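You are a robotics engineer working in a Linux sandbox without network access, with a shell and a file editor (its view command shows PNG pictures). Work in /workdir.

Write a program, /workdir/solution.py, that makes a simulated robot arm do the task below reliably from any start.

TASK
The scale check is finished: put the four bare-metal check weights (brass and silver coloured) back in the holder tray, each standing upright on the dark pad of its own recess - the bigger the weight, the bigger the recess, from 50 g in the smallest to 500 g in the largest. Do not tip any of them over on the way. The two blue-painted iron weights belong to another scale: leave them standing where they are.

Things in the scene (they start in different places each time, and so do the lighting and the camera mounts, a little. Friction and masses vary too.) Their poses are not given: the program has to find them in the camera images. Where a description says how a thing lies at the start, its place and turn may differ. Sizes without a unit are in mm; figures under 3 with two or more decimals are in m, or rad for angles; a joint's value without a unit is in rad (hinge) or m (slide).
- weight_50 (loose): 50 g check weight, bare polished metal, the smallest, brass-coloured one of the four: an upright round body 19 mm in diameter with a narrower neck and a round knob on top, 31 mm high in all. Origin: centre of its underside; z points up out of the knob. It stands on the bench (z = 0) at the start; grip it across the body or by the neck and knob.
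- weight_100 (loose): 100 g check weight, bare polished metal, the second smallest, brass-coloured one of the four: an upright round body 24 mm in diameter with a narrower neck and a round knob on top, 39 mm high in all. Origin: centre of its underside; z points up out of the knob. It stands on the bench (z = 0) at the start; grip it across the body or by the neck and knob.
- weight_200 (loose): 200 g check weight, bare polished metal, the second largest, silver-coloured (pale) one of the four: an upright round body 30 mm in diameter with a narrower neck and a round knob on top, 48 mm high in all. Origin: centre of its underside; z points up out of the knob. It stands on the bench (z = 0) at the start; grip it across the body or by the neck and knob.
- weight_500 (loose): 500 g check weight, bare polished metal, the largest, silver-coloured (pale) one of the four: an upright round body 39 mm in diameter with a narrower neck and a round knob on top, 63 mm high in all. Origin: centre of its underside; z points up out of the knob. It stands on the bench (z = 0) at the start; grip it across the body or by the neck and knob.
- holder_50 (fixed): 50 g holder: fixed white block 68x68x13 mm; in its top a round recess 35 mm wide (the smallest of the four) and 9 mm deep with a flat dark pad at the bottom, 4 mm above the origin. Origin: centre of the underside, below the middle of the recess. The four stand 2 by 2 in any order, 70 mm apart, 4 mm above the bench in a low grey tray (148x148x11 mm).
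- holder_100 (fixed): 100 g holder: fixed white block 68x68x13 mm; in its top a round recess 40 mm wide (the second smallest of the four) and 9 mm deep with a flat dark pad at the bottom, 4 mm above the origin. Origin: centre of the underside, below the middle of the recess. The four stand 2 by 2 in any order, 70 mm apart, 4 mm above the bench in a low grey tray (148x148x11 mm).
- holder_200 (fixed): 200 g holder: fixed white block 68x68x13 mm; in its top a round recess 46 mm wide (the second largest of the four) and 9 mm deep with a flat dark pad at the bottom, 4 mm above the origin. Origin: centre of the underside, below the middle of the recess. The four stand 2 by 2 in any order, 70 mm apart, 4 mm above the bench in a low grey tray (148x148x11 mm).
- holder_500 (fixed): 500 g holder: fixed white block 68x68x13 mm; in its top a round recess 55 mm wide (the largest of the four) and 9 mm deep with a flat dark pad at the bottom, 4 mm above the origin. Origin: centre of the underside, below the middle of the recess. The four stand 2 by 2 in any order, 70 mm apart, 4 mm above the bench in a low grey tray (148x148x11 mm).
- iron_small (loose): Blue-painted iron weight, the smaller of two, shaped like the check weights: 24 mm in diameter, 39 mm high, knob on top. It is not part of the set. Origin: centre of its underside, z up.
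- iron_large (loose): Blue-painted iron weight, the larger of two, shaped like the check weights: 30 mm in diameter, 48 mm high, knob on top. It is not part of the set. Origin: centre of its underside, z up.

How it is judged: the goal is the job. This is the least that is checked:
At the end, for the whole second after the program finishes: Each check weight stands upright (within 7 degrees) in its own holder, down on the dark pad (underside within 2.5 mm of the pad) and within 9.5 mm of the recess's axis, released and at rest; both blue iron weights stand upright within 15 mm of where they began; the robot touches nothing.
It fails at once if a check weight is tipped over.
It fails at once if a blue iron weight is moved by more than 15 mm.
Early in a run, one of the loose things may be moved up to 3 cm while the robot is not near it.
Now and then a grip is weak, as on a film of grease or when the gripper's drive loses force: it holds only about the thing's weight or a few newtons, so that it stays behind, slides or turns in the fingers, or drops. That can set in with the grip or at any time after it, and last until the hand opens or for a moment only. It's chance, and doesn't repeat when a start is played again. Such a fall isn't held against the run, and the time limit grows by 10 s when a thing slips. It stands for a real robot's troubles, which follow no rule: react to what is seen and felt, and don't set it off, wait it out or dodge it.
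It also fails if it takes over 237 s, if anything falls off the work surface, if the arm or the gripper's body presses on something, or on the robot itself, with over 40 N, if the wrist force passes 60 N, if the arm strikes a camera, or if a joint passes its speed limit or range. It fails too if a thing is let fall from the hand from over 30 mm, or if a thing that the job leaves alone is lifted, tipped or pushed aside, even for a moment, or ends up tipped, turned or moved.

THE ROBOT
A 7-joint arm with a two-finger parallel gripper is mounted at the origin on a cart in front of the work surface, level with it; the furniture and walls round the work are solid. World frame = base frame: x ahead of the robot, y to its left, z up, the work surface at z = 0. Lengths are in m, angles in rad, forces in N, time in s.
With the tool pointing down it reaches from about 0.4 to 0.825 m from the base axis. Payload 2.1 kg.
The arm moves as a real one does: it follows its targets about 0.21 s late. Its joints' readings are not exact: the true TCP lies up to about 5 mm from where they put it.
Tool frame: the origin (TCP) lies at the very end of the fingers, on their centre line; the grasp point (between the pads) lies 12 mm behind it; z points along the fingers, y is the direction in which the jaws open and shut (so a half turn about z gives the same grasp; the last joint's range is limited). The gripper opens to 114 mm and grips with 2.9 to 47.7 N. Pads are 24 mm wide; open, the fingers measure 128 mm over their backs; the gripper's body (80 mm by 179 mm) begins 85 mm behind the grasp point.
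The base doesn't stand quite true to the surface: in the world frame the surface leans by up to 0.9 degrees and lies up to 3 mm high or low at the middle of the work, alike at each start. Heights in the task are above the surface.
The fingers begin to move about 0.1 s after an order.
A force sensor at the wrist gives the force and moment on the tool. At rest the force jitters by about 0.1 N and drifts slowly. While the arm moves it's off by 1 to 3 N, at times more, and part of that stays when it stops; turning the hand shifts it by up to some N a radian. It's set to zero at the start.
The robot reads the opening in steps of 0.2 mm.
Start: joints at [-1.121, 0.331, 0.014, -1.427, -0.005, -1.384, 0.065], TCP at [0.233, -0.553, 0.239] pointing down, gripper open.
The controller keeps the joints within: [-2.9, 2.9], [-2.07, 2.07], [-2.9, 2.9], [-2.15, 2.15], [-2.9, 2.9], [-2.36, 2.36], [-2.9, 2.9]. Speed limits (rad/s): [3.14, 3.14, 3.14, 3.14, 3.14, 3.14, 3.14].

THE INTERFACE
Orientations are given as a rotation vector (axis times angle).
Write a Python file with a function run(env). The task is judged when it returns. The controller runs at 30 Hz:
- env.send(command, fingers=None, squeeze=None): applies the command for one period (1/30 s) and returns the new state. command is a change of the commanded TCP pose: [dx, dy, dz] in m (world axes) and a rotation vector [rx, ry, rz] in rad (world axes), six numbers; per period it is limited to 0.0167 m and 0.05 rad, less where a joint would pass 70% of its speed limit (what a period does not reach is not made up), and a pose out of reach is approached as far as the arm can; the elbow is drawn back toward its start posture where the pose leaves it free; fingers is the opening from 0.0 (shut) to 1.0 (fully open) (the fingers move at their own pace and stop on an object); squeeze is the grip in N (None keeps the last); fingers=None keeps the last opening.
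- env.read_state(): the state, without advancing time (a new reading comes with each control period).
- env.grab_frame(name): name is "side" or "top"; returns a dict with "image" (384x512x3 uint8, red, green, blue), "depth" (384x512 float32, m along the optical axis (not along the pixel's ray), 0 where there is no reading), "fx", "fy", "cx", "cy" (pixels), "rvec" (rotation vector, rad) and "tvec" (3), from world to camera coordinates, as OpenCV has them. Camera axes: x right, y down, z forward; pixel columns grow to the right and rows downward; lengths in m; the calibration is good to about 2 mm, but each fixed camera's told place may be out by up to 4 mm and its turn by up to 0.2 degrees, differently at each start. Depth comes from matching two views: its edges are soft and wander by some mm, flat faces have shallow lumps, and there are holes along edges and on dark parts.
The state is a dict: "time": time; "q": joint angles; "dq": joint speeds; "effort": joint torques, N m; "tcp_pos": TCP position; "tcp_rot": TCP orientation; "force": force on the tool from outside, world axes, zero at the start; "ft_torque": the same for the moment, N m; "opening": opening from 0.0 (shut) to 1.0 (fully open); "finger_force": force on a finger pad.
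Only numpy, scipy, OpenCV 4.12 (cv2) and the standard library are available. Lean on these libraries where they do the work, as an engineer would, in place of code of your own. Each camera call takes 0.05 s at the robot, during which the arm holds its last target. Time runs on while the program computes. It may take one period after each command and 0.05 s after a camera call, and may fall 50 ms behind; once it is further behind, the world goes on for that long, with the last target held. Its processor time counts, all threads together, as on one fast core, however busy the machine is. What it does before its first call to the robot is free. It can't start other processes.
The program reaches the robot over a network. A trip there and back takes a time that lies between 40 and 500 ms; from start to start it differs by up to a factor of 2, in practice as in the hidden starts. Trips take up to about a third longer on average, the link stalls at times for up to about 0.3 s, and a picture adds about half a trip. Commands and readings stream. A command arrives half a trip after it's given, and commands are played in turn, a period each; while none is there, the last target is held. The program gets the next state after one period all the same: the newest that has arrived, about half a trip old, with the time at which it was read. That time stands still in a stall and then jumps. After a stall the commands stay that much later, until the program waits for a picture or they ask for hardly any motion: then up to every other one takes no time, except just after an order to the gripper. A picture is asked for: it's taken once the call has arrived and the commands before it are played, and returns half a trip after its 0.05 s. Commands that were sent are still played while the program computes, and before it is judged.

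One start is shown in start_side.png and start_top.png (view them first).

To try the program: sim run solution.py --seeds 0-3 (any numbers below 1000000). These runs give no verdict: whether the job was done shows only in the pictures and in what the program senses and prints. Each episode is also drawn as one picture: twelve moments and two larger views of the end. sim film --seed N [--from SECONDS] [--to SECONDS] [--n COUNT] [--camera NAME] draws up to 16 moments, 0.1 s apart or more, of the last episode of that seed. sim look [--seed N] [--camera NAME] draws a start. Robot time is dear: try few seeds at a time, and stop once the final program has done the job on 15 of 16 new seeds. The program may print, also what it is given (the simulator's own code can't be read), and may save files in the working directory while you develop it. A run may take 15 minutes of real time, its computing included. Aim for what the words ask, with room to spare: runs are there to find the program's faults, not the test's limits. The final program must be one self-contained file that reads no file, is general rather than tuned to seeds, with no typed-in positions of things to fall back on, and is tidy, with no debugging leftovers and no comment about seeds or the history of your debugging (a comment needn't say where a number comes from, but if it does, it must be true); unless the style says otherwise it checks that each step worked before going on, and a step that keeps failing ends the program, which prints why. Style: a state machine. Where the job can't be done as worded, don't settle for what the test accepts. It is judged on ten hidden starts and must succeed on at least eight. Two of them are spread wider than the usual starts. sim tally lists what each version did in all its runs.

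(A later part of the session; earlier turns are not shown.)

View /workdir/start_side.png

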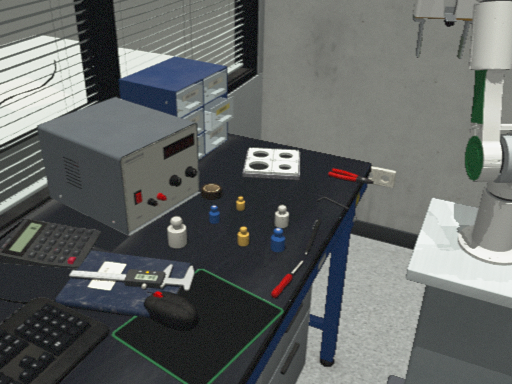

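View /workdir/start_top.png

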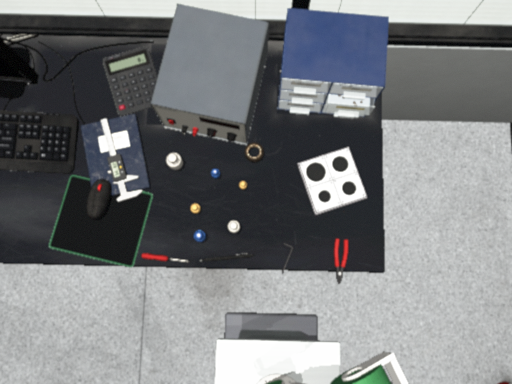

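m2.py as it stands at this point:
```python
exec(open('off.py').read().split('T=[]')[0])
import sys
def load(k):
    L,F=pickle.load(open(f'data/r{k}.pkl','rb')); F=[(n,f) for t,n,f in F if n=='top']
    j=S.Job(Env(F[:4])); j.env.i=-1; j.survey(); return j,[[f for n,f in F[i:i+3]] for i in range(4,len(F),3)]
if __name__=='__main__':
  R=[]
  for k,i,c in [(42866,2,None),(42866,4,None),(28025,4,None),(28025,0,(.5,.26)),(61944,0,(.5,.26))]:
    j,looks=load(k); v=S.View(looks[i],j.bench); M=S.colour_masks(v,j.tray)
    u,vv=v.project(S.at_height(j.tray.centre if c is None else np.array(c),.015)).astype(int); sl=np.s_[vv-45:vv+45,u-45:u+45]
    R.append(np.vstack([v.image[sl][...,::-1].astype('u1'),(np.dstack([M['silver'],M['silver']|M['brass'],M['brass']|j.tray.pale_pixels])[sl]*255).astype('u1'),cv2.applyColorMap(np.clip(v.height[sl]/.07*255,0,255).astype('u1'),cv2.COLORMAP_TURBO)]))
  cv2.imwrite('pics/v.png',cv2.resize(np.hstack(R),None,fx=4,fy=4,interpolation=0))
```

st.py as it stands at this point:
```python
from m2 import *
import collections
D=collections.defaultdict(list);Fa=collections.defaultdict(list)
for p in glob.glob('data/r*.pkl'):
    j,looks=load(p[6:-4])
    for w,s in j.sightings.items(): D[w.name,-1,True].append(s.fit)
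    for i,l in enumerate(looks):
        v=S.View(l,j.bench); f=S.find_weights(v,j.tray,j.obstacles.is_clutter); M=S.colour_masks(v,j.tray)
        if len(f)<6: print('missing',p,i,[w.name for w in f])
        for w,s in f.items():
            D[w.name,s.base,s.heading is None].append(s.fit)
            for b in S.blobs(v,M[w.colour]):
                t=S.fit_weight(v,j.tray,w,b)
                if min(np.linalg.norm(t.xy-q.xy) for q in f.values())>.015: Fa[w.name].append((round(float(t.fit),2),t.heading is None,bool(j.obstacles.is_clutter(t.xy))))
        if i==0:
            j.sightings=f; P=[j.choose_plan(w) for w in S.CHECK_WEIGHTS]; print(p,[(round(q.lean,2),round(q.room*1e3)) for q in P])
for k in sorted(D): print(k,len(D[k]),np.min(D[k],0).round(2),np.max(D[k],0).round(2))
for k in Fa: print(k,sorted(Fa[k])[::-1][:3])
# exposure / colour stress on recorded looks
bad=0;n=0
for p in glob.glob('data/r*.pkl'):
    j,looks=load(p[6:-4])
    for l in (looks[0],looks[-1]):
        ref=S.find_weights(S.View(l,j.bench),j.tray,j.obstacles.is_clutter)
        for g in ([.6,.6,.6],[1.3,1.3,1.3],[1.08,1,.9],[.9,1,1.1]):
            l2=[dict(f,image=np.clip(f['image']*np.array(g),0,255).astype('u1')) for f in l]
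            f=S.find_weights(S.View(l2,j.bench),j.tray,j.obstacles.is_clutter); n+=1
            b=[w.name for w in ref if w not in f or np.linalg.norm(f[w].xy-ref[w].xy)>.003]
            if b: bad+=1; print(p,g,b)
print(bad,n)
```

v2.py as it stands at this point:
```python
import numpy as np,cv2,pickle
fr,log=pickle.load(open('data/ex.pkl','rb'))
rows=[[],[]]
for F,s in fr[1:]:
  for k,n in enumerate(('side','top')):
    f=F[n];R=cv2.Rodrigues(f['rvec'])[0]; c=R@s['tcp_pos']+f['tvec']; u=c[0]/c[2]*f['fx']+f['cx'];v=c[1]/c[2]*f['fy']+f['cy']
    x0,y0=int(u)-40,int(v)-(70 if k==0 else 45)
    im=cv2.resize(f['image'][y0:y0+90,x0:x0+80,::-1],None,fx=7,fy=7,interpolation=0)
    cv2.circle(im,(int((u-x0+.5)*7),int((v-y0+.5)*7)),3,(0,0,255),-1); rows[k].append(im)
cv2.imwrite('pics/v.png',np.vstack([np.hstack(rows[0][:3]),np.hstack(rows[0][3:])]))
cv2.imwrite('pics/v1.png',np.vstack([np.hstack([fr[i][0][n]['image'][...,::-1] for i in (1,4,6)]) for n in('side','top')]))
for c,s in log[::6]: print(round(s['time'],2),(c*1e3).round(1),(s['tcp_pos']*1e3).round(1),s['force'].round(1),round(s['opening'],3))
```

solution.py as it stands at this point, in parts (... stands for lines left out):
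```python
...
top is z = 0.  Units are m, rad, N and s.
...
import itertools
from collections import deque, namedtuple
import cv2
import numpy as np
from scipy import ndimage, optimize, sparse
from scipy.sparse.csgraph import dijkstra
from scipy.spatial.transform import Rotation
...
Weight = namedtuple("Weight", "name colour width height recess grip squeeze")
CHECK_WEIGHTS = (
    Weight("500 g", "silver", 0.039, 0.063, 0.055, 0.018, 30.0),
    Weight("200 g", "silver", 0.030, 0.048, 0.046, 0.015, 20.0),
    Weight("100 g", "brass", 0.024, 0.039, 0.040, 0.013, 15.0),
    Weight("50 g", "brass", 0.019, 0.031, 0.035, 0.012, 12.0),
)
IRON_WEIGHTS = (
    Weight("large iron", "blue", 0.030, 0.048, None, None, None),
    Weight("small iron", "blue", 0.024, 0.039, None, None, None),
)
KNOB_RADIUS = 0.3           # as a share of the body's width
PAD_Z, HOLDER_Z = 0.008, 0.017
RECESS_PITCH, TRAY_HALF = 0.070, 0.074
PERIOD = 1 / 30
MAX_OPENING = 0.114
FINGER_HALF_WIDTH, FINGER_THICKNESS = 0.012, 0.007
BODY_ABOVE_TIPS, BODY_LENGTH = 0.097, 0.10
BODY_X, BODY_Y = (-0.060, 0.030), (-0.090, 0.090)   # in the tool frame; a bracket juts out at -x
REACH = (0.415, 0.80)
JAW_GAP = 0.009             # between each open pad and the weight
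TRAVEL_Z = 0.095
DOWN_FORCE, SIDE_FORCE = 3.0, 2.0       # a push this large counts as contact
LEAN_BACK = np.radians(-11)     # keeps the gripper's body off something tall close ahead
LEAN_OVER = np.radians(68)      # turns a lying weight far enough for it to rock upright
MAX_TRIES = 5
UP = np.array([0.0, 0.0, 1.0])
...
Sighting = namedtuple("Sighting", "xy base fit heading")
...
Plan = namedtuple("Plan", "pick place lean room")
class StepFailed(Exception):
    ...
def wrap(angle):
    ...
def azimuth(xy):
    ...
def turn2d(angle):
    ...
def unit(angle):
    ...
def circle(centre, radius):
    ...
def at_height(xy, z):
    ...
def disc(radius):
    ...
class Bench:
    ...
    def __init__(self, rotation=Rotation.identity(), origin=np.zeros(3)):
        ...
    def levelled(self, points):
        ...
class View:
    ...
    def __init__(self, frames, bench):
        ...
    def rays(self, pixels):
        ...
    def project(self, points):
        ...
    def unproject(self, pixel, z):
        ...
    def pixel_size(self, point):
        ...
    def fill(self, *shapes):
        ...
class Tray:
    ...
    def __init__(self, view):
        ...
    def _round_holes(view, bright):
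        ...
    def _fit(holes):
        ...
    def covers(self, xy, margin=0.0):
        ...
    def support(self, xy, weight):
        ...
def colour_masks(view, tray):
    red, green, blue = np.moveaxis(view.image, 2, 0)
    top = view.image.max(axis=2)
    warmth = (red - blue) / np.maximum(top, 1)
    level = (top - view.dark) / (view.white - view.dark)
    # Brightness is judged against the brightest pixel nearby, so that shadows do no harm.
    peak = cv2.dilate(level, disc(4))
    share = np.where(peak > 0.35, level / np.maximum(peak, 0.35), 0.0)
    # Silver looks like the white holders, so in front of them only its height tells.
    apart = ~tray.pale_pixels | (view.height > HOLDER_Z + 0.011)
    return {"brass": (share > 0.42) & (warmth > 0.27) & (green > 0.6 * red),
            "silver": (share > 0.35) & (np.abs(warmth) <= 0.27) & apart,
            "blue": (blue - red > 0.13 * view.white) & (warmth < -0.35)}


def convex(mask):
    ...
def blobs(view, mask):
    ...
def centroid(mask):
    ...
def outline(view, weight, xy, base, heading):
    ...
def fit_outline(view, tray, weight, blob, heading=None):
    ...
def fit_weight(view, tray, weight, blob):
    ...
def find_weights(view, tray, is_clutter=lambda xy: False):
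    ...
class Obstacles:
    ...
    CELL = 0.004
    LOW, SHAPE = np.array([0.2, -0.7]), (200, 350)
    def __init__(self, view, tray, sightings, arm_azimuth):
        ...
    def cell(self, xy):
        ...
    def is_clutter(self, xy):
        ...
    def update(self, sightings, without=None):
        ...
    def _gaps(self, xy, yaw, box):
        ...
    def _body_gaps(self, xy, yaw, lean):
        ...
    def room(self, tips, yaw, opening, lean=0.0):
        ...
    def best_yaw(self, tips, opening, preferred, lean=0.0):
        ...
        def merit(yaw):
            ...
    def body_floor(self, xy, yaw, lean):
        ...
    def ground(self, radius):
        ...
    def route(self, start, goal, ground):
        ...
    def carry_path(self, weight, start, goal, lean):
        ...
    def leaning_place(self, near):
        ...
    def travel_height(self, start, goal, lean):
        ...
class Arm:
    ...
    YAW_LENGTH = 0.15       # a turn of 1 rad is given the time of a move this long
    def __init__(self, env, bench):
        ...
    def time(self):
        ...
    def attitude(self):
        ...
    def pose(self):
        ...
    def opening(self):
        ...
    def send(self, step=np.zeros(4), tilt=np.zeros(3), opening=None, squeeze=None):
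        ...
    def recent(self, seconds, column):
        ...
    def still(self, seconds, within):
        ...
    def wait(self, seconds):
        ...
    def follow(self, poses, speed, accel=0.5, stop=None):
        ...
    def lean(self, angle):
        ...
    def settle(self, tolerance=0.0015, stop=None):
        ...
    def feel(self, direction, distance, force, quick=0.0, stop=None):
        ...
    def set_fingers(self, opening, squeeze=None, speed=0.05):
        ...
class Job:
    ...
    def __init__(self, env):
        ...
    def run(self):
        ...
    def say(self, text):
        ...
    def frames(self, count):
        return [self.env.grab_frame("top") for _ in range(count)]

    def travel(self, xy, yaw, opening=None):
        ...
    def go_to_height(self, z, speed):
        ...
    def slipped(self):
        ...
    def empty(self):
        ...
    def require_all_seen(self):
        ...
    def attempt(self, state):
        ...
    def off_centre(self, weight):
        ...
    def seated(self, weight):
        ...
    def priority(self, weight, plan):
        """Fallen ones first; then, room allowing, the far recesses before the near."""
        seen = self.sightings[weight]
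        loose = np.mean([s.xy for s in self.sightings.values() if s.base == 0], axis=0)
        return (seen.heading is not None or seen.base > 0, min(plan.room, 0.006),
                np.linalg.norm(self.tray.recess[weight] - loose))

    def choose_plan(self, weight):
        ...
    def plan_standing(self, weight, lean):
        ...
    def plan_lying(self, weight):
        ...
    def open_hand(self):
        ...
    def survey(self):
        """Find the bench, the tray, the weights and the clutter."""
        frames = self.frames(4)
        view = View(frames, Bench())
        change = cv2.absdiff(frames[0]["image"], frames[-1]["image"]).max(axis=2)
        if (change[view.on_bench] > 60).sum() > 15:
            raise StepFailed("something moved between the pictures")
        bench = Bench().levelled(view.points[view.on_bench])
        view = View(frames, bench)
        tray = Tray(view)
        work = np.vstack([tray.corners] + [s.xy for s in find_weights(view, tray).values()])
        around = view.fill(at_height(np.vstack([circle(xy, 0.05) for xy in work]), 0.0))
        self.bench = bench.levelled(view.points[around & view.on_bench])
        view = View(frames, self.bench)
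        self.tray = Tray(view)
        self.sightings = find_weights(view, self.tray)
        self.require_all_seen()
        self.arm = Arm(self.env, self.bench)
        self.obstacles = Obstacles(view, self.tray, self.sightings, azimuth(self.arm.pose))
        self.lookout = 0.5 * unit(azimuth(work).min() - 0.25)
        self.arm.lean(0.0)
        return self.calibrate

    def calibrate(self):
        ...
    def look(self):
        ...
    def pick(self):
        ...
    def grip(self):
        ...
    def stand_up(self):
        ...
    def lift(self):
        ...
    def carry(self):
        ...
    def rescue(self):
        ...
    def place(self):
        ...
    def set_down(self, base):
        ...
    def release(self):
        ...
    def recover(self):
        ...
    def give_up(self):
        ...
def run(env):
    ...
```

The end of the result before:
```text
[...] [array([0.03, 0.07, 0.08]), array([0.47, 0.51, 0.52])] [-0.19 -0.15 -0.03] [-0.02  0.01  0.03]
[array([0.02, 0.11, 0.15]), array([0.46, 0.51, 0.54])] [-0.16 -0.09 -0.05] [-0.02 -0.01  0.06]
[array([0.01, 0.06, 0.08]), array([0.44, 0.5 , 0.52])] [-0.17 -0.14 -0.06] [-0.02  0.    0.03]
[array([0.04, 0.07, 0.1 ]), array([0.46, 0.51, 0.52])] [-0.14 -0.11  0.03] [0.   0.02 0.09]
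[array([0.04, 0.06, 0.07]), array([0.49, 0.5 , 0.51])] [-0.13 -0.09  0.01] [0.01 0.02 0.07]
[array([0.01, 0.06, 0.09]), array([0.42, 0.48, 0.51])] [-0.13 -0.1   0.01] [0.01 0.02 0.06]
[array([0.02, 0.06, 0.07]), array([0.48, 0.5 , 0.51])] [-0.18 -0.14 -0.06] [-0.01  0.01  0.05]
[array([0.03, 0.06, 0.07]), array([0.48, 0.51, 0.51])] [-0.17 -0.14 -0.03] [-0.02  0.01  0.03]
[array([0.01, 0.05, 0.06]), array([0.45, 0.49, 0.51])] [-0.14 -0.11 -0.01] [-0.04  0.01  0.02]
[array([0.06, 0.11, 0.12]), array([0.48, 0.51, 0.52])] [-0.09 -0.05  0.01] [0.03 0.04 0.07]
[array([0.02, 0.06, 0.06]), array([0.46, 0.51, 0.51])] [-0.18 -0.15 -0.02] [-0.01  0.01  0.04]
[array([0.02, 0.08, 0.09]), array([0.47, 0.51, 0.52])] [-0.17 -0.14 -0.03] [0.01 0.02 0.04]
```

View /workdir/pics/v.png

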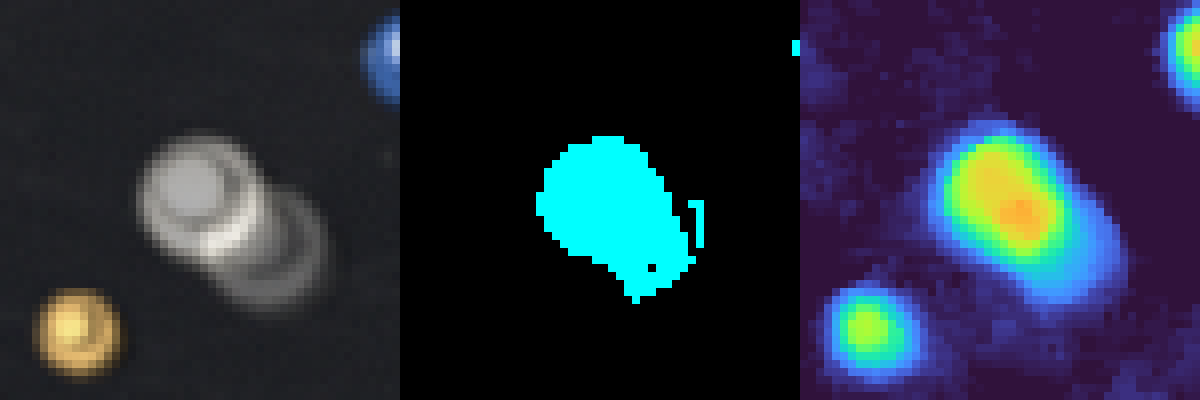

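```bash
cd /workdir; python3 - <<'E'
s=open('solution.py').read()
def rep(a,b):
    global s
    assert s.count(a)==1,a
    s=s.replace(a,b)
rep("(warmth > 0.27)","(warmth > 0.31)"); rep("(np.abs(warmth) <= 0.27)","(np.abs(warmth) <= 0.31)")
rep('''        return [self.env.grab_frame("top") for _ in range(count)]
''','''        """`count` pictures from above, between which nothing on the bench has moved."""
        frames = [self.env.grab_frame("top") for _ in range(count)]
        on_bench = View(frames, Bench()).on_bench
        for _ in range(12):
            change = cv2.absdiff(frames[0]["image"], frames[-1]["image"]).max(axis=2)
            if (change[on_bench] > 60).sum() <= 15:
                return frames
            frames = frames[1:] + [self.env.grab_frame("top")]
        raise StepFailed("the scene does not come to rest")
''')
rep('''        change = cv2.absdiff(frames[0]["image"], frames[-1]["image"]).max(axis=2)
        if (change[view.on_bench] > 60).sum() > 15:
            raise StepFailed("something moved between the pictures")
''','')
open('solution.py','w').write(s)
E
python3 - <<'E'
from m2 import *
o=[]
for p in glob.glob('data/r*.pkl'):
    j,L=load(p[6:-4])
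    for l in L:
        ob=S.View(l,S.Bench()).on_bench; o.append(int((cv2.absdiff(l[0]['image'],l[-1]['image']).max(2)[ob]>60).sum()))
print(sorted(o)[-15:],len(o))
E
python3 st.py | tail -9; sim run solution.py --seeds 100| grep -v fetching;sim run solution.py --seeds 103 | grep -v fetching
```

```text
[22, 23, 24, 24, 26, 28, 29, 29, 33, 35, 37, 42, 42, 62, 313] 95
500 g [(0.48, True, True), (0.48, True, True), (0.48, True, True)]
200 g [(0.61, True, True), (0.61, True, True), (0.61, True, True)]
data/r4045.pkl [1.3, 1.3, 1.3] ['500 g']
data/r4045.pkl [1.08, 1, 0.9] ['500 g']
data/r4045.pkl [0.9, 1, 1.1] ['500 g']
data/r4045.pkl [1.3, 1.3, 1.3] ['500 g']
data/r4045.pkl [1.08, 1, 0.9] ['500 g']
data/r4045.pkl [0.9, 1, 1.1] ['500 g']
6 144
seed 100: ran (135.03 s, 2.51 s of it while the program computed)
  peaks (forces smoothed over 0.04 s; joint_speed as a share of its limit): {'wrist_N': 14.73, 'joint_speed': 0.19}
  printed:
    [ 32.6 s] arm reading less camera reading: [4.2 7.5 1.6] mm
    [133.6 s] done; mm from the recesses' middles: 500 g 1.2, 200 g 1.2, 100 g 1.2, 50 g 1.7
seed 100 drawn, picture: /workdir/pics/film_40_100.png
1 run
seed 103: ran (135.07 s, 3.54 s of it while the program computed)
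  peaks (forces smoothed over 0.04 s; joint_speed as a share of its limit): {'wrist_N': 15.94, 'joint_speed': 0.19}
  printed:
    [ 28.9 s] arm reading less camera reading: [ 2.  -6.7  6.9] mm
    [133.7 s] done; mm from the recesses' middles: 500 g 2.3, 200 g 1.3, 100 g 1.5, 50 g 1.2
seed 103 drawn, picture: /workdir/pics/film_41_103.png
1 run
```

```bash
cd /workdir; sed -i "s/^_PLAN=.*/_PLAN={'500 g':[('open',.6)],'50 g':[('open',.93)]}/" inj.py; cat solution.py tail.py inj.py > devi.py; sim run devi.py --seeds 16
```

View /workdir/pics/film_41_103.png

```text
seed 16: ran (141.86 s, 6.38 s of it while the program computed)
  peaks (forces smoothed over 0.04 s; joint_speed as a share of its limit): {'wrist_N': 11.5, 'joint_speed': 0.15}
  printed:
    [ 32.0 s] arm reading less camera reading: [4.9 5.3 1.4] mm
    [ 36.9 s] fetching the 500 g weight
    [ 49.0 s] INJECT open at [ 0.496 -0.098  0.069  0.084]
    [ 49.8 s] the 500 g weight slipped on the way
    [ 50.6 s] the 500 g weight is no longer in the hand
    [ 54.6 s] fetching the 500 g weight
    [ 74.6 s] fetching the 100 g weight
    [ 97.1 s] fetching the 50 g weight
    [109.3 s] INJECT open at [ 0.674 -0.098  0.054 -0.154]
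    [109.8 s] the 50 g weight slipped on the way
    [110.4 s] the 50 g weight is no longer in the hand
    [114.8 s] fetching the 50 g weight
    [114.8 s] pick failed: no room for the hand at the 50 g weight or its recess
    [116.5 s] fetching the 50 g weight
    [116.5 s] pick failed: no room for the hand at the 50 g weight or its recess
    [118.2 s] fetching the 50 g weight
    [118.2 s] pick failed: no room for the hand at the 50 g weight or its recess
    [119.9 s] fetching the 50 g weight
    [119.9 s] pick failed: no room for the hand at the 50 g weight or its recess
    [121.7 s] fetching the 500 g weight
    [140.3 s] fetching the 50 g weight
    [140.3 s] give_up failed: the 50 g weight is not seated after 5 tries
    [140.3 s] giving up: the job is not done
    log 9097
seed 16 drawn, picture: /workdir/pics/film_42_16.png
1 run
```

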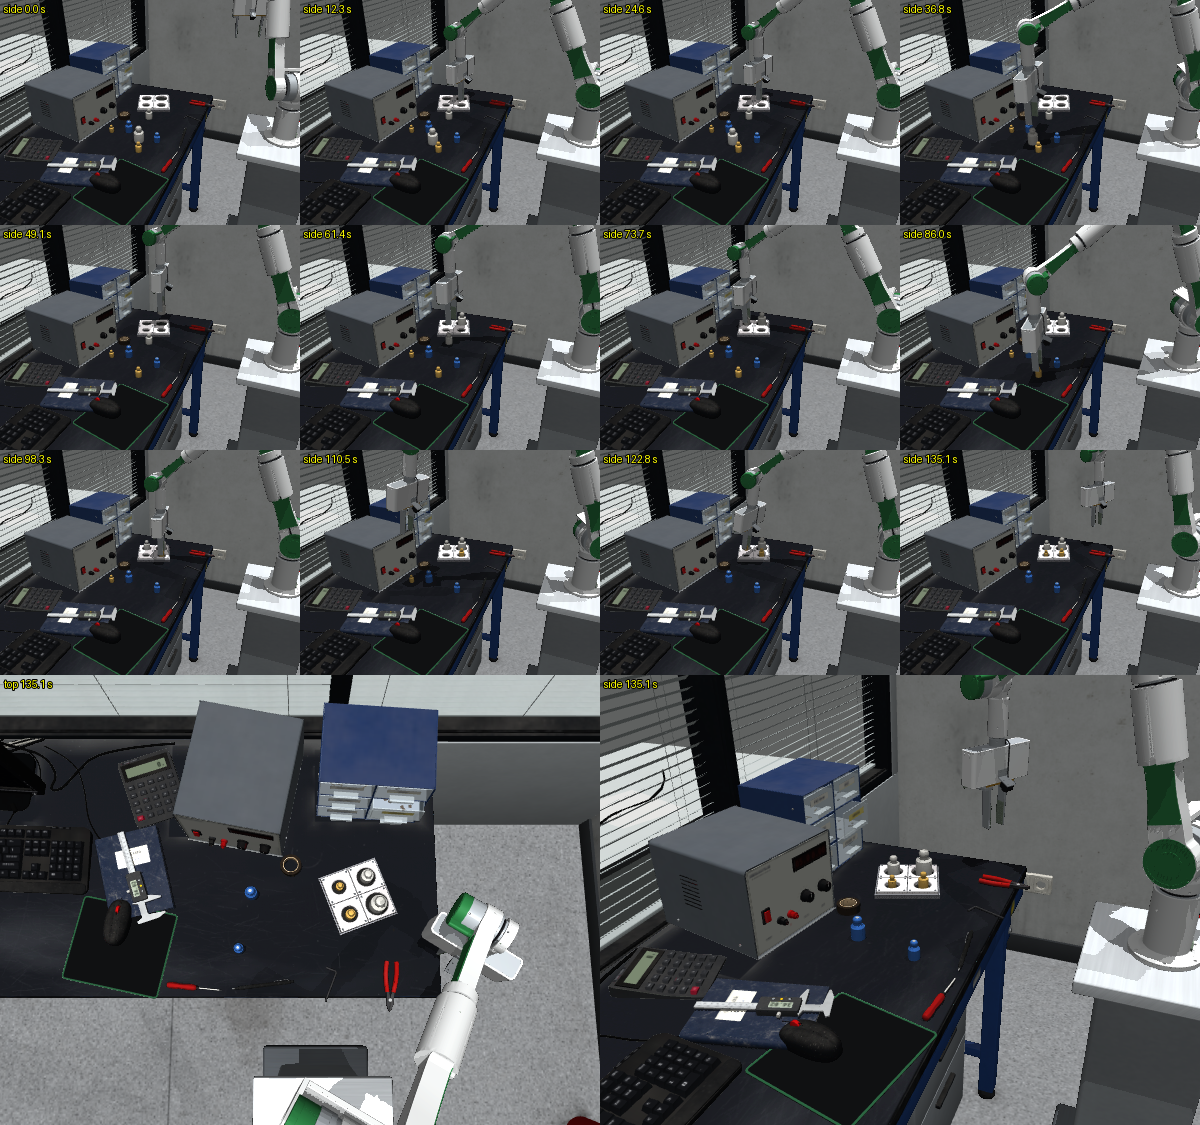

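```bash
cd /workdir; cat > m6.py <<'E'
from m2 import *
L,F=pickle.load(open('data/r9097.pkl','rb')); j,_=load(9097); R=[]
for t0 in (54.7,74.7,114.9,121.8,140.4):
    fr=[f for t,n,f in F if t<t0][-3:]; v=S.View(fr,j.bench); j.sightings=S.find_weights(v,j.tray,j.obstacles.is_clutter)
    print(t0,[(w.name,((s.xy-j.tray.recess[w])*1e3).round(1),s.base,s.heading,round(s.fit,2)) for w,s in j.sightings.items() if w.recess])
    u,vv=v.project(S.at_height(j.tray.centre,.015)).astype(int); R.append(v.image[vv-70:vv+50,u-50:u+50,::-1].astype('u1'))
w=S.CHECK_WEIGHTS[3]; p=j.choose_plan(w); print(p,j.obstacles.room(p.pick[:3],p.pick[3],.037))
cv2.imwrite('pics/v.png',cv2.resize(np.hstack(R),None,fx=4,fy=4,interpolation=0))
E
python3 m6.py
```

View /workdir/pics/v.png

```text
54.7 [('100 g', array([-54.8, 341.8]), 0.0, None, np.float64(0.93)), ('50 g', array([-263.7,  282.4]), 0.0, None, np.float64(0.88)), ('500 g', array([-180.7,   84.8]), 0.0, None, np.float64(0.93)), ('200 g', array([-11.6, 254.6]), 0.0, None, np.float64(0.87))]
74.7 [('100 g', array([-54.8, 341.8]), 0.0, None, np.float64(0.93)), ('50 g', array([-263.7,  282.4]), 0.0, None, np.float64(0.88)), ('500 g', array([ 4.5, -3.1]), 0.008, None, np.float64(0.84)), ('200 g', array([-11.6, 254.6]), 0.0, None, np.float64(0.87))]
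114.9 [('100 g', array([-0.3, -1.1]), 0.008, None, np.float64(0.83)), ('50 g', array([-2.4,  3.7]), 0.008, np.float64(5.619680275740887), np.float64(0.81)), ('500 g', array([ 4.8, -2.4]), 0.008, None, np.float64(0.83)), ('200 g', array([-11.6, 254.6]), 0.0, None, np.float64(0.87))]
121.8 [('100 g', array([-0.3, -1.1]), 0.008, None, np.float64(0.83)), ('50 g', array([-2.4,  3.7]), 0.008, np.float64(5.619680275740887), np.float64(0.81)), ('500 g', array([ 5.3, -3.9]), 0.008, None, np.float64(0.91)), ('200 g', array([-11.6, 254.6]), 0.0, None, np.float64(0.87))]
140.4 [('100 g', array([-0.6, -0.8]), 0.008, None, np.float64(0.79)), ('50 g', array([-2.4,  3.7]), 0.008, np.float64(5.619680275740887), np.float64(0.81)), ('500 g', array([-0.8, -2.1]), 0.008, None, np.float64(0.82)), ('200 g', array([-11.6, 254.6]), 0.0, None, np.float64(0.87))]
Plan(pick=array([ 0.68496755, -0.11575759,  0.02      ,  2.47808762]), place=None, lean=0.0, room=np.float64(-0.006)) (np.float64(0.018), np.float64(-0.006))
```

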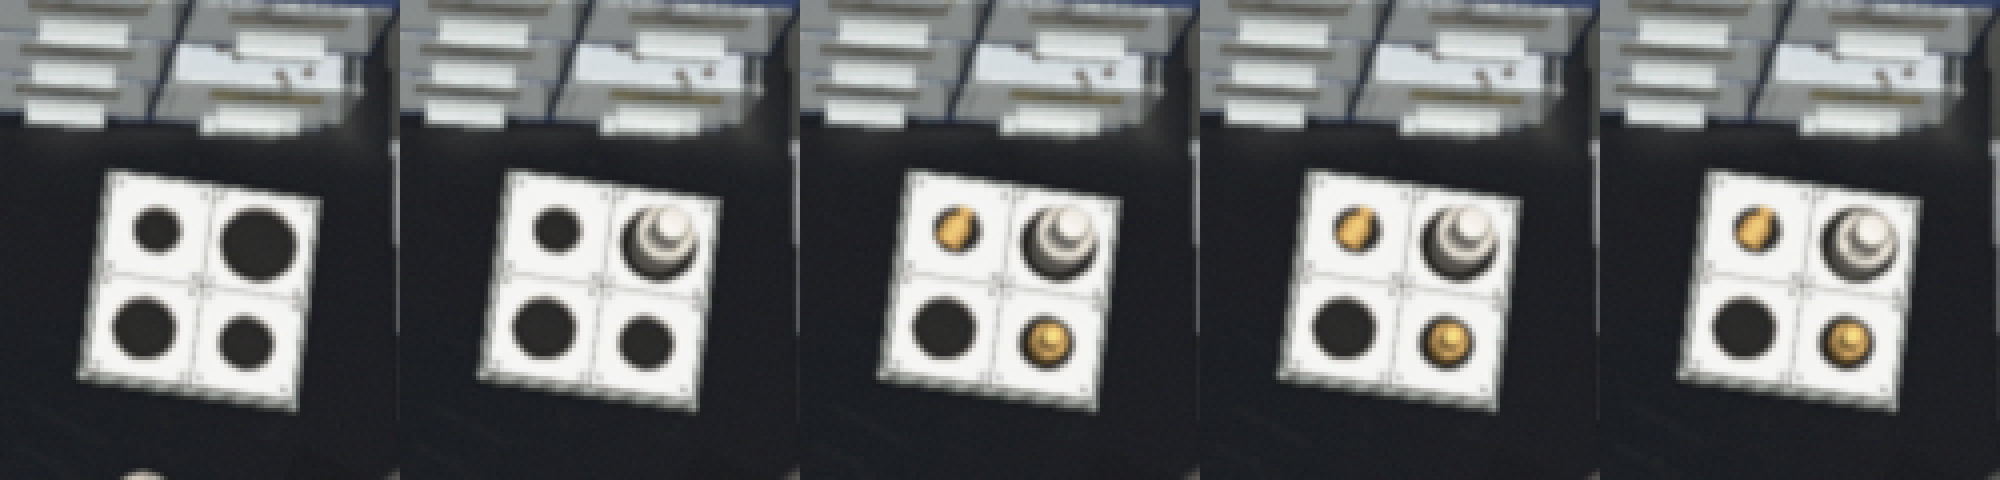

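```bash
cd /workdir; python3 - <<'E'
s=open('solution.py').read()
def rep(a,b):
    global s
    assert s.count(a)==1,a
    s=s.replace(a,b)
rep('''"""Fallen ones first; then, room allowing, the far recesses before the near."""''','''"""Cramped ones last; otherwise fallen ones first, then far recesses before near."""''')
rep("return (seen.heading is not None or seen.base > 0, min(plan.room, 0.006),","return (min(plan.room, 0.004), seen.heading is not None or seen.base > 0,")
open('solution.py','w').write(s)
E
sed -i "s/^_PLAN=.*/_PLAN={'200 g':[('open',.5)]}/" inj.py; cat solution.py tail.py inj.py > devi.py
cat >> devi.py <<'E'
_p=Job.pick
Job.pick=lambda s:_p(s) if s.weight.name=='200 g' else None
E
sim run devi.py --seeds 15; md5sum solution.py; sim run solution.py --seeds 200-207 | grep -v "fetching\|printed"
```

```text
seed 15: ran (111.61 s, 3.53 s of it while the program computed)
  peaks (forces smoothed over 0.04 s; joint_speed as a share of its limit): {'wrist_N': 19.52, 'joint_speed': 0.46}
  printed:
    [ 31.8 s] arm reading less camera reading: [ 3.3 -0.4  3. ] mm
    [ 36.8 s] fetching the 200 g weight
    [ 47.5 s] INJECT open at [0.475 0.031 0.054 0.102]
    [ 48.1 s] the 200 g weight slipped on the way
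    [ 48.8 s] the 200 g weight is no longer in the hand
    [ 53.1 s] fetching the 200 g weight
    [ 61.5 s] standing the 200 g weight up
    [ 88.9 s] fetching the 200 g weight
    [110.1 s] fetching the 50 g weight
    log 76233
seed 15 drawn, picture: /workdir/pics/film_43_15.png
1 run
1a34593d60a6953620dd00405336d692  solution.py
seed 200: ran (128.14 s, 2.6 s of it while the program computed)
  peaks (forces smoothed over 0.04 s; joint_speed as a share of its limit): {'wrist_N': 12.06, 'joint_speed': 0.14}
    [ 30.9 s] arm reading less camera reading: [5.  5.8 3.5] mm
    [126.8 s] done; mm from the recesses' middles: 500 g 3.4, 200 g 1.5, 100 g 1.6, 50 g 0.7
seed 201: ran (128.42 s, 2.48 s of it while the program computed)
  peaks (forces smoothed over 0.04 s; joint_speed as a share of its limit): {'wrist_N': 16.97, 'joint_speed': 0.16}
    [ 29.9 s] arm reading less camera reading: [1.5 1.1 8.5] mm
    [127.0 s] done; mm from the recesses' middles: 500 g 1.7, 200 g 1.5, 100 g 1.0, 50 g 0.1
seed 202: ran (122.72 s, 2.38 s of it while the program computed)
  peaks (forces smoothed over 0.04 s; joint_speed as a share of its limit): {'wrist_N': 14.42, 'joint_speed': 0.11}
    [ 30.1 s] arm reading less camera reading: [-0.3  2.7 -1.2] mm
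    [121.2 s] done; mm from the recesses' middles: 500 g 1.6, 200 g 1.6, 100 g 1.7, 50 g 2.0
seed 203: ran (126.88 s, 2.51 s of it while the program computed)
  peaks (forces smoothed over 0.04 s; joint_speed as a share of its limit): {'wrist_N': 17.85, 'joint_speed': 0.12}
    [ 30.9 s] arm reading less camera reading: [ 3.6 -3.4  3.2] mm
    [125.5 s] done; mm from the recesses' middles: 500 g 0.7, 200 g 2.7, 100 g 1.4, 50 g 0.8
seed 204: ran (137.82 s, 2.79 s of it while the program computed)
  peaks (forces smoothed over 0.04 s; joint_speed as a share of its limit): {'wrist_N': 19.98, 'joint_speed': 0.18}
    [ 30.6 s] arm reading less camera reading: [-0.3  4.3  1.9] mm
    [110.5 s] the 500 g weight slipped as it was lifted
    [110.6 s] the 500 g weight is no longer in the hand
    [136.4 s] done; mm from the recesses' middles: 500 g 2.6, 200 g 1.3, 100 g 1.2, 50 g 0.2
seed 205: ran (126.4 s, 2.35 s of it while the program computed)
  peaks (forces smoothed over 0.04 s; joint_speed as a share of its limit): {'wrist_N': 14.72, 'joint_speed': 0.11}
    [ 32.4 s] arm reading less camera reading: [ 4.6  2.1 -2.3] mm
    [125.0 s] done; mm from the recesses' middles: 500 g 2.4, 200 g 0.9, 100 g 1.0, 50 g 1.8
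seed 206: ran (133.9 s, 2.62 s of it while the program computed)
  peaks (forces smoothed over 0.04 s; joint_speed as a share of its limit): {'wrist_N': 12.03, 'joint_speed': 0.14}
    [ 31.3 s] arm reading less camera reading: [4.  3.9 5. ] mm
    [ 92.2 s] the grip on the 50 g weight is weak
    [ 94.7 s] the grip on the 50 g weight is weak
    [132.5 s] done; mm from the recesses' middles: 500 g 0.9, 200 g 1.3, 100 g 1.2, 50 g 1.3
seed 207: ran (129.27 s, 2.52 s of it while the program computed)
  peaks (forces smoothed over 0.04 s; joint_speed as a share of its limit): {'wrist_N': 14.21, 'joint_speed': 0.13}
    [ 31.4 s] arm reading less camera reading: [3.5 3.9 3.9] mm
    [127.8 s] done; mm from the recesses' middles: 500 g 4.4, 200 g 2.9, 100 g 1.9, 50 g 2.4
seed 200 drawn, picture: /workdir/pics/film_51_200.png
seed 201 drawn, picture: /workdir/pics/film_51_201.png
seed 202 drawn, picture: /workdir/pics/film_51_202.png
seed 203 drawn, picture: /workdir/pics/film_51_203.png
seed 204 drawn, picture: /workdir/pics/film_51_204.png
seed 205 drawn, picture: /workdir/pics/film_51_205.png
seed 206 drawn, picture: /workdir/pics/film_51_206.png
seed 207 drawn, picture: /workdir/pics/film_51_207.png
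8 run
```

```bash
cd /workdir; sim run solution.py --seeds 208-215 | grep -v "fetching\|printed\|drawn"; md5sum solution.py
python3 - <<'E'
import cv2,glob,numpy as np
T=[]
for s in range(200,216):
    im=cv2.imread(glob.glob(f'pics/film_*_{s}.png')[0])
    a=cv2.resize(im[55:175,80:215],(270,240),interpolation=2); b=im[785:1025,760:1030].copy()
    t=np.hstack([a,b]); cv2.putText(t,str(s),(5,20),0,.7,(0,255,255),2); T.append(t)
cv2.imwrite('pics/v.png',np.vstack([np.hstack(T[i:i+4]) for i in range(0,16,4)]))
Z=[cv2.resize(cv2.imread(glob.glob(f'pics/film_*_{s}.png')[0])[825:925,840:1000],None,fx=3,fy=3,interpolation=2) for s in range(200,216)]
cv2.imwrite('pics/v1.png',np.vstack([np.hstack(Z[i:i+4]) for i in range(0,16,4)]))
E
```

View /workdir/pics/v.png

View /workdir/pics/v1.png

```text
seed 208: ran (121.85 s, 2.34 s of it while the program computed)
  peaks (forces smoothed over 0.04 s; joint_speed as a share of its limit): {'wrist_N': 14.62, 'joint_speed': 0.12}
    [ 30.7 s] arm reading less camera reading: [2.5 1.8 6. ] mm
    [120.5 s] done; mm from the recesses' middles: 500 g 2.3, 200 g 2.2, 100 g 1.3, 50 g 0.6
seed 209: ran (129.34 s, 2.74 s of it while the program computed)
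  peaks (forces smoothed over 0.04 s; joint_speed as a share of its limit): {'wrist_N': 22.26, 'joint_speed': 0.12}
    [ 32.4 s] arm reading less camera reading: [4.4 6.  5.4] mm
    [127.9 s] done; mm from the recesses' middles: 500 g 1.0, 200 g 0.5, 100 g 1.4, 50 g 1.0
seed 210: ran (140.92 s, 2.7 s of it while the program computed)
  peaks (forces smoothed over 0.04 s; joint_speed as a share of its limit): {'wrist_N': 13.53, 'joint_speed': 0.13}
    [ 32.1 s] arm reading less camera reading: [3.7 9.4 3.1] mm
    [139.4 s] done; mm from the recesses' middles: 500 g 0.4, 200 g 1.0, 100 g 0.3, 50 g 0.2
seed 211: ran (143.62 s, 2.84 s of it while the program computed)
  peaks (forces smoothed over 0.04 s; joint_speed as a share of its limit): {'wrist_N': 17.35, 'joint_speed': 0.16}
    [ 30.1 s] arm reading less camera reading: [4.2 2.  1.7] mm
    [ 69.6 s] the 100 g weight slipped as it was lifted
    [ 69.7 s] the 100 g weight is no longer in the hand
    [142.2 s] done; mm from the recesses' middles: 500 g 0.7, 200 g 1.1, 100 g 2.2, 50 g 1.6
seed 212: ran (130.61 s, 2.64 s of it while the program computed)
  peaks (forces smoothed over 0.04 s; joint_speed as a share of its limit): {'wrist_N': 14.56, 'joint_speed': 0.11}
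    [ 30.7 s] arm reading less camera reading: [0.7 2.6 6.4] mm
    [129.2 s] done; mm from the recesses' middles: 500 g 2.8, 200 g 1.9, 100 g 3.3, 50 g 2.0
seed 213: ran (133.53 s, 2.74 s of it while the program computed)
  peaks (forces smoothed over 0.04 s; joint_speed as a share of its limit): {'wrist_N': 14.39, 'joint_speed': 0.16}
    [ 30.0 s] arm reading less camera reading: [2.9 0.6 3.3] mm
    [132.1 s] done; mm from the recesses' middles: 500 g 3.6, 200 g 2.3, 100 g 1.8, 50 g 1.2
seed 214: ran (131.27 s, 2.52 s of it while the program computed)
  peaks (forces smoothed over 0.04 s; joint_speed as a share of its limit): {'wrist_N': 13.86, 'joint_speed': 0.11}
    [ 31.6 s] arm reading less camera reading: [3.6 5.  3.7] mm
    [129.9 s] done; mm from the recesses' middles: 500 g 2.6, 200 g 1.3, 100 g 1.3, 50 g 1.7
seed 215: ran (127.02 s, 2.66 s of it while the program computed)
  peaks (forces smoothed over 0.04 s; joint_speed as a share of its limit): {'wrist_N': 12.23, 'joint_speed': 0.12}
    [ 29.9 s] arm reading less camera reading: [3.1 0.2 5. ] mm
    [125.7 s] done; mm from the recesses' middles: 500 g 2.2, 200 g 1.0, 100 g 1.0, 50 g 3.0
8 run
1a34593d60a6953620dd00405336d692  solution.py
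```

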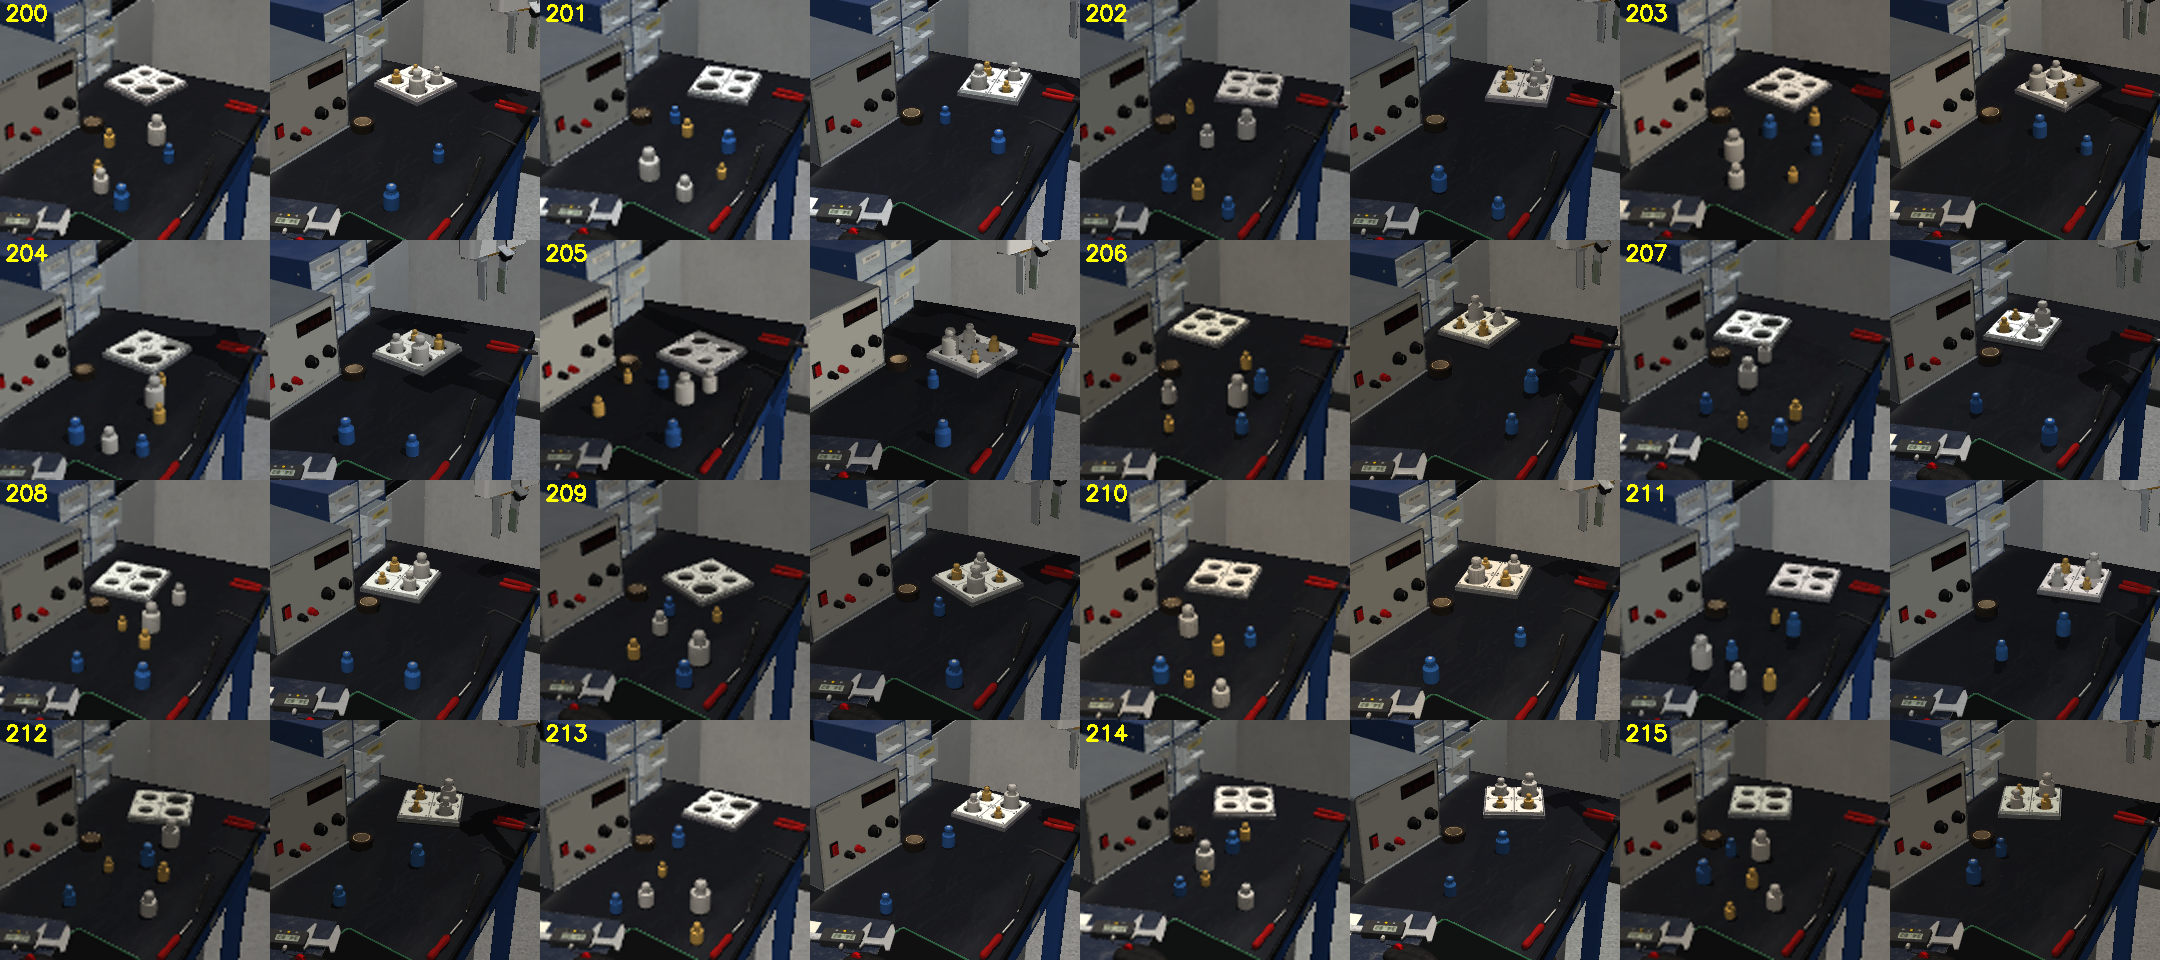

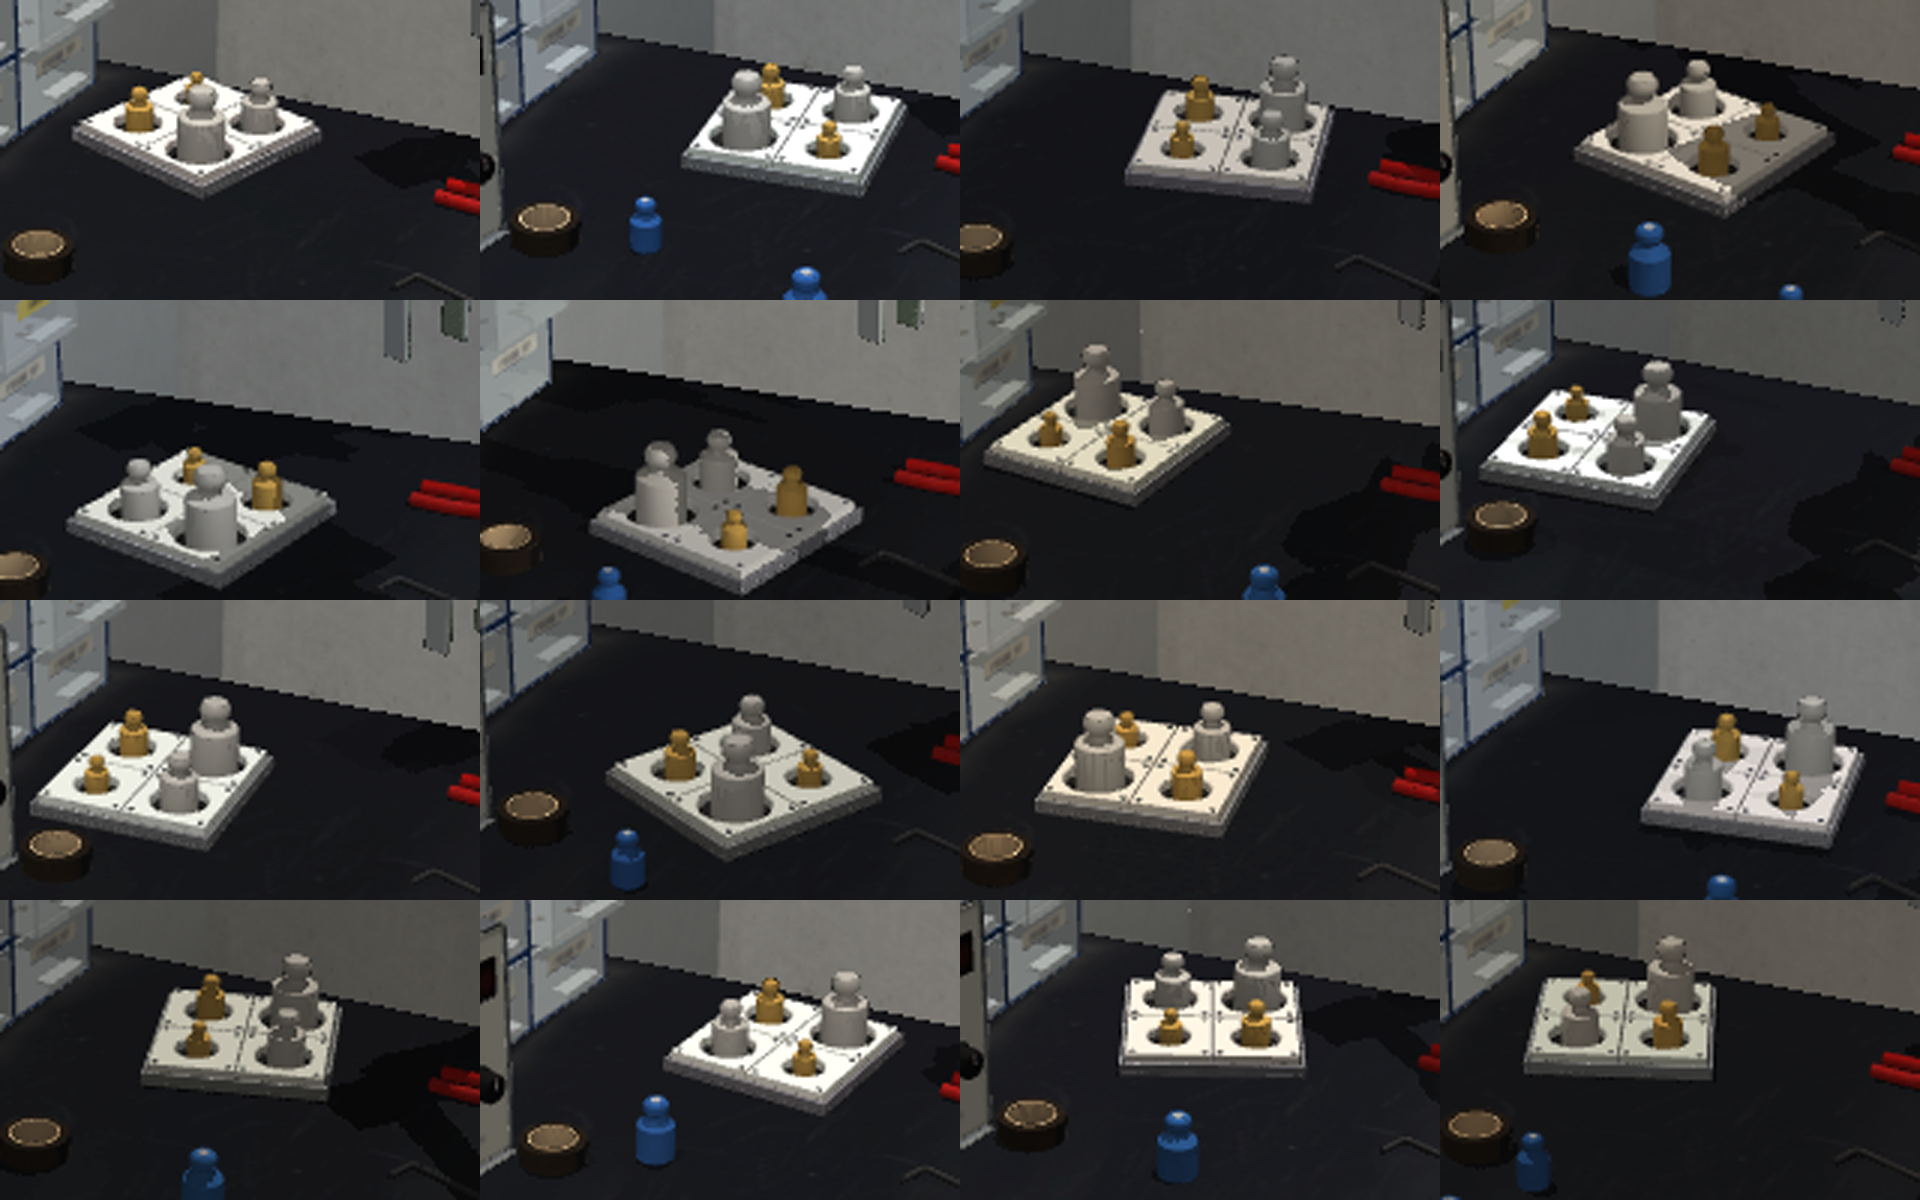

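```bash
cd /workdir; grep -n -i "dbg\|seed\|pickle\|open(\|RISE\b" solution.py; grep -n "#" solution.py; wc -l solution.py; mkdir -p dev && mv $(ls *.py | grep -v '^solution.py$') o.txt data dev/; sim tally | tail -30; md5sum solution.py
```

```text
254:    """Masks of the weight-sized patches in `mask` that rise above the bench.
907:        """Plan the carry, rise to its start and check that the weight came along."""
21:# `grip` is the fingertips' height above the weight's underside.  It is more than a recess
22:# is deep, so the fingers stay above the holder.  A body is about as high as it is wide.
34:KNOB_RADIUS = 0.3           # as a share of the body's width
43:BODY_X, BODY_Y = (-0.060, 0.030), (-0.090, 0.090)   # in the tool frame; a bracket juts out at -x
45:JAW_GAP = 0.009             # between each open pad and the weight
47:DOWN_FORCE, SIDE_FORCE = 3.0, 2.0       # a push this large counts as contact
48:LEAN_BACK = np.radians(-11)     # keeps the gripper's body off something tall close ahead
49:LEAN_OVER = np.radians(68)      # turns a lying weight far enough for it to rock upright
53:# `xy` is the middle of the body, `base` the height of what it rests on and `fit` the overlap
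54:# of model and picture.  `heading` is where the knob of a lying weight points, else None.
56:# The hand's poses at the weight and at its recess, its lean, and the least clearance at either.
96:# ------------------------------------------------------------------------------ seeing
141:        # The exposure changes from picture to picture: bench and holders give the scale.
216:        # Walls and glare make all four look narrower than they are, by the same amount.
238:    # Brightness is judged against the brightest pixel nearby, so that shadows do no harm.
241:    # Silver looks like the white holders, so in front of them only its height tells.
309:    # Its top must also be at the right height.  Soft depth edges make it look too low, the
310:    # smallest weight's most of all.
344:# ---------------------------------------------------------------------------- planning
488:# ------------------------------------------------------------------------------ moving
492:    YAW_LENGTH = 0.15       # a turn of 1 rad is given the time of a move this long
496:        self.offset = np.zeros(3)       # the arm's reading less the camera's, for one point
644:# --------------------------------------------------------------------- the state machine
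654:        self.weight = self.plan = None      # the one being worked on, and how
655:        self.held_at = None                 # the opening at which it was gripped
657:        self.felt_down = set()              # the weights that were felt to land on their pads
673:    # -- helpers
775:    # -- states
825:        # The second chord runs through the middle, so its length is known.
970 solution.py
versions 1-2: 3 runs
version 3, cap.py: 8 runs, on seeds 2-9; peak wrist force 0 N, highest fall 0 mm, largest shift of a thing to be left alone 0 mm
version 4, dev.py: 2 runs, on seeds 0-1; peak wrist force 18 N, highest fall 0 mm, largest shift of a thing to be left alone 0 mm
version 5, dev.py: 6 runs, on seeds 2-7; peak wrist force 22 N, highest fall 0 mm, largest shift of a thing to be left alone 0 mm
version 6, dev.py: 6 runs, on seeds 8-13; peak wrist force 20 N, highest fall 0 mm, largest shift of a thing to be left alone 0 mm
version 7, devi.py: 2 runs, on seeds 14-15; peak wrist force 18 N, highest fall 28 mm, largest shift of a thing to be left alone 0 mm
version 8, devi.py: 2 runs, on seeds 14-15; peak wrist force 20 N, highest fall 29 mm, largest shift of a thing to be left alone 0 mm
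version 9, solution.py: 8 runs, on seeds 100-107; peak wrist force 17 N, highest fall 0 mm, largest shift of a thing to be left alone 0 mm
version 10, devs.py: 2 runs, on seeds 100,103; peak wrist force 1 N, highest fall 0 mm, largest shift of a thing to be left alone 0 mm
version 11, solution.py: 2 runs, on seeds 100,103; peak wrist force 16 N, highest fall 0 mm, largest shift of a thing to be left alone 0 mm
version 12, devi.py: 1 runs, on seeds 16; peak wrist force 12 N, highest fall 26 mm, largest shift of a thing to be left alone 0 mm
version 13, devi.py: 1 runs, on seeds 15; peak wrist force 20 N, highest fall 23 mm, largest shift of a thing to be left alone 0 mm
version 14, solution.py as it stands: 16 runs, on seeds 200-215; peak wrist force 22 N, highest fall 0 mm, largest shift of a thing to be left alone 0 mm
1a34593d60a6953620dd00405336d692  solution.py
```

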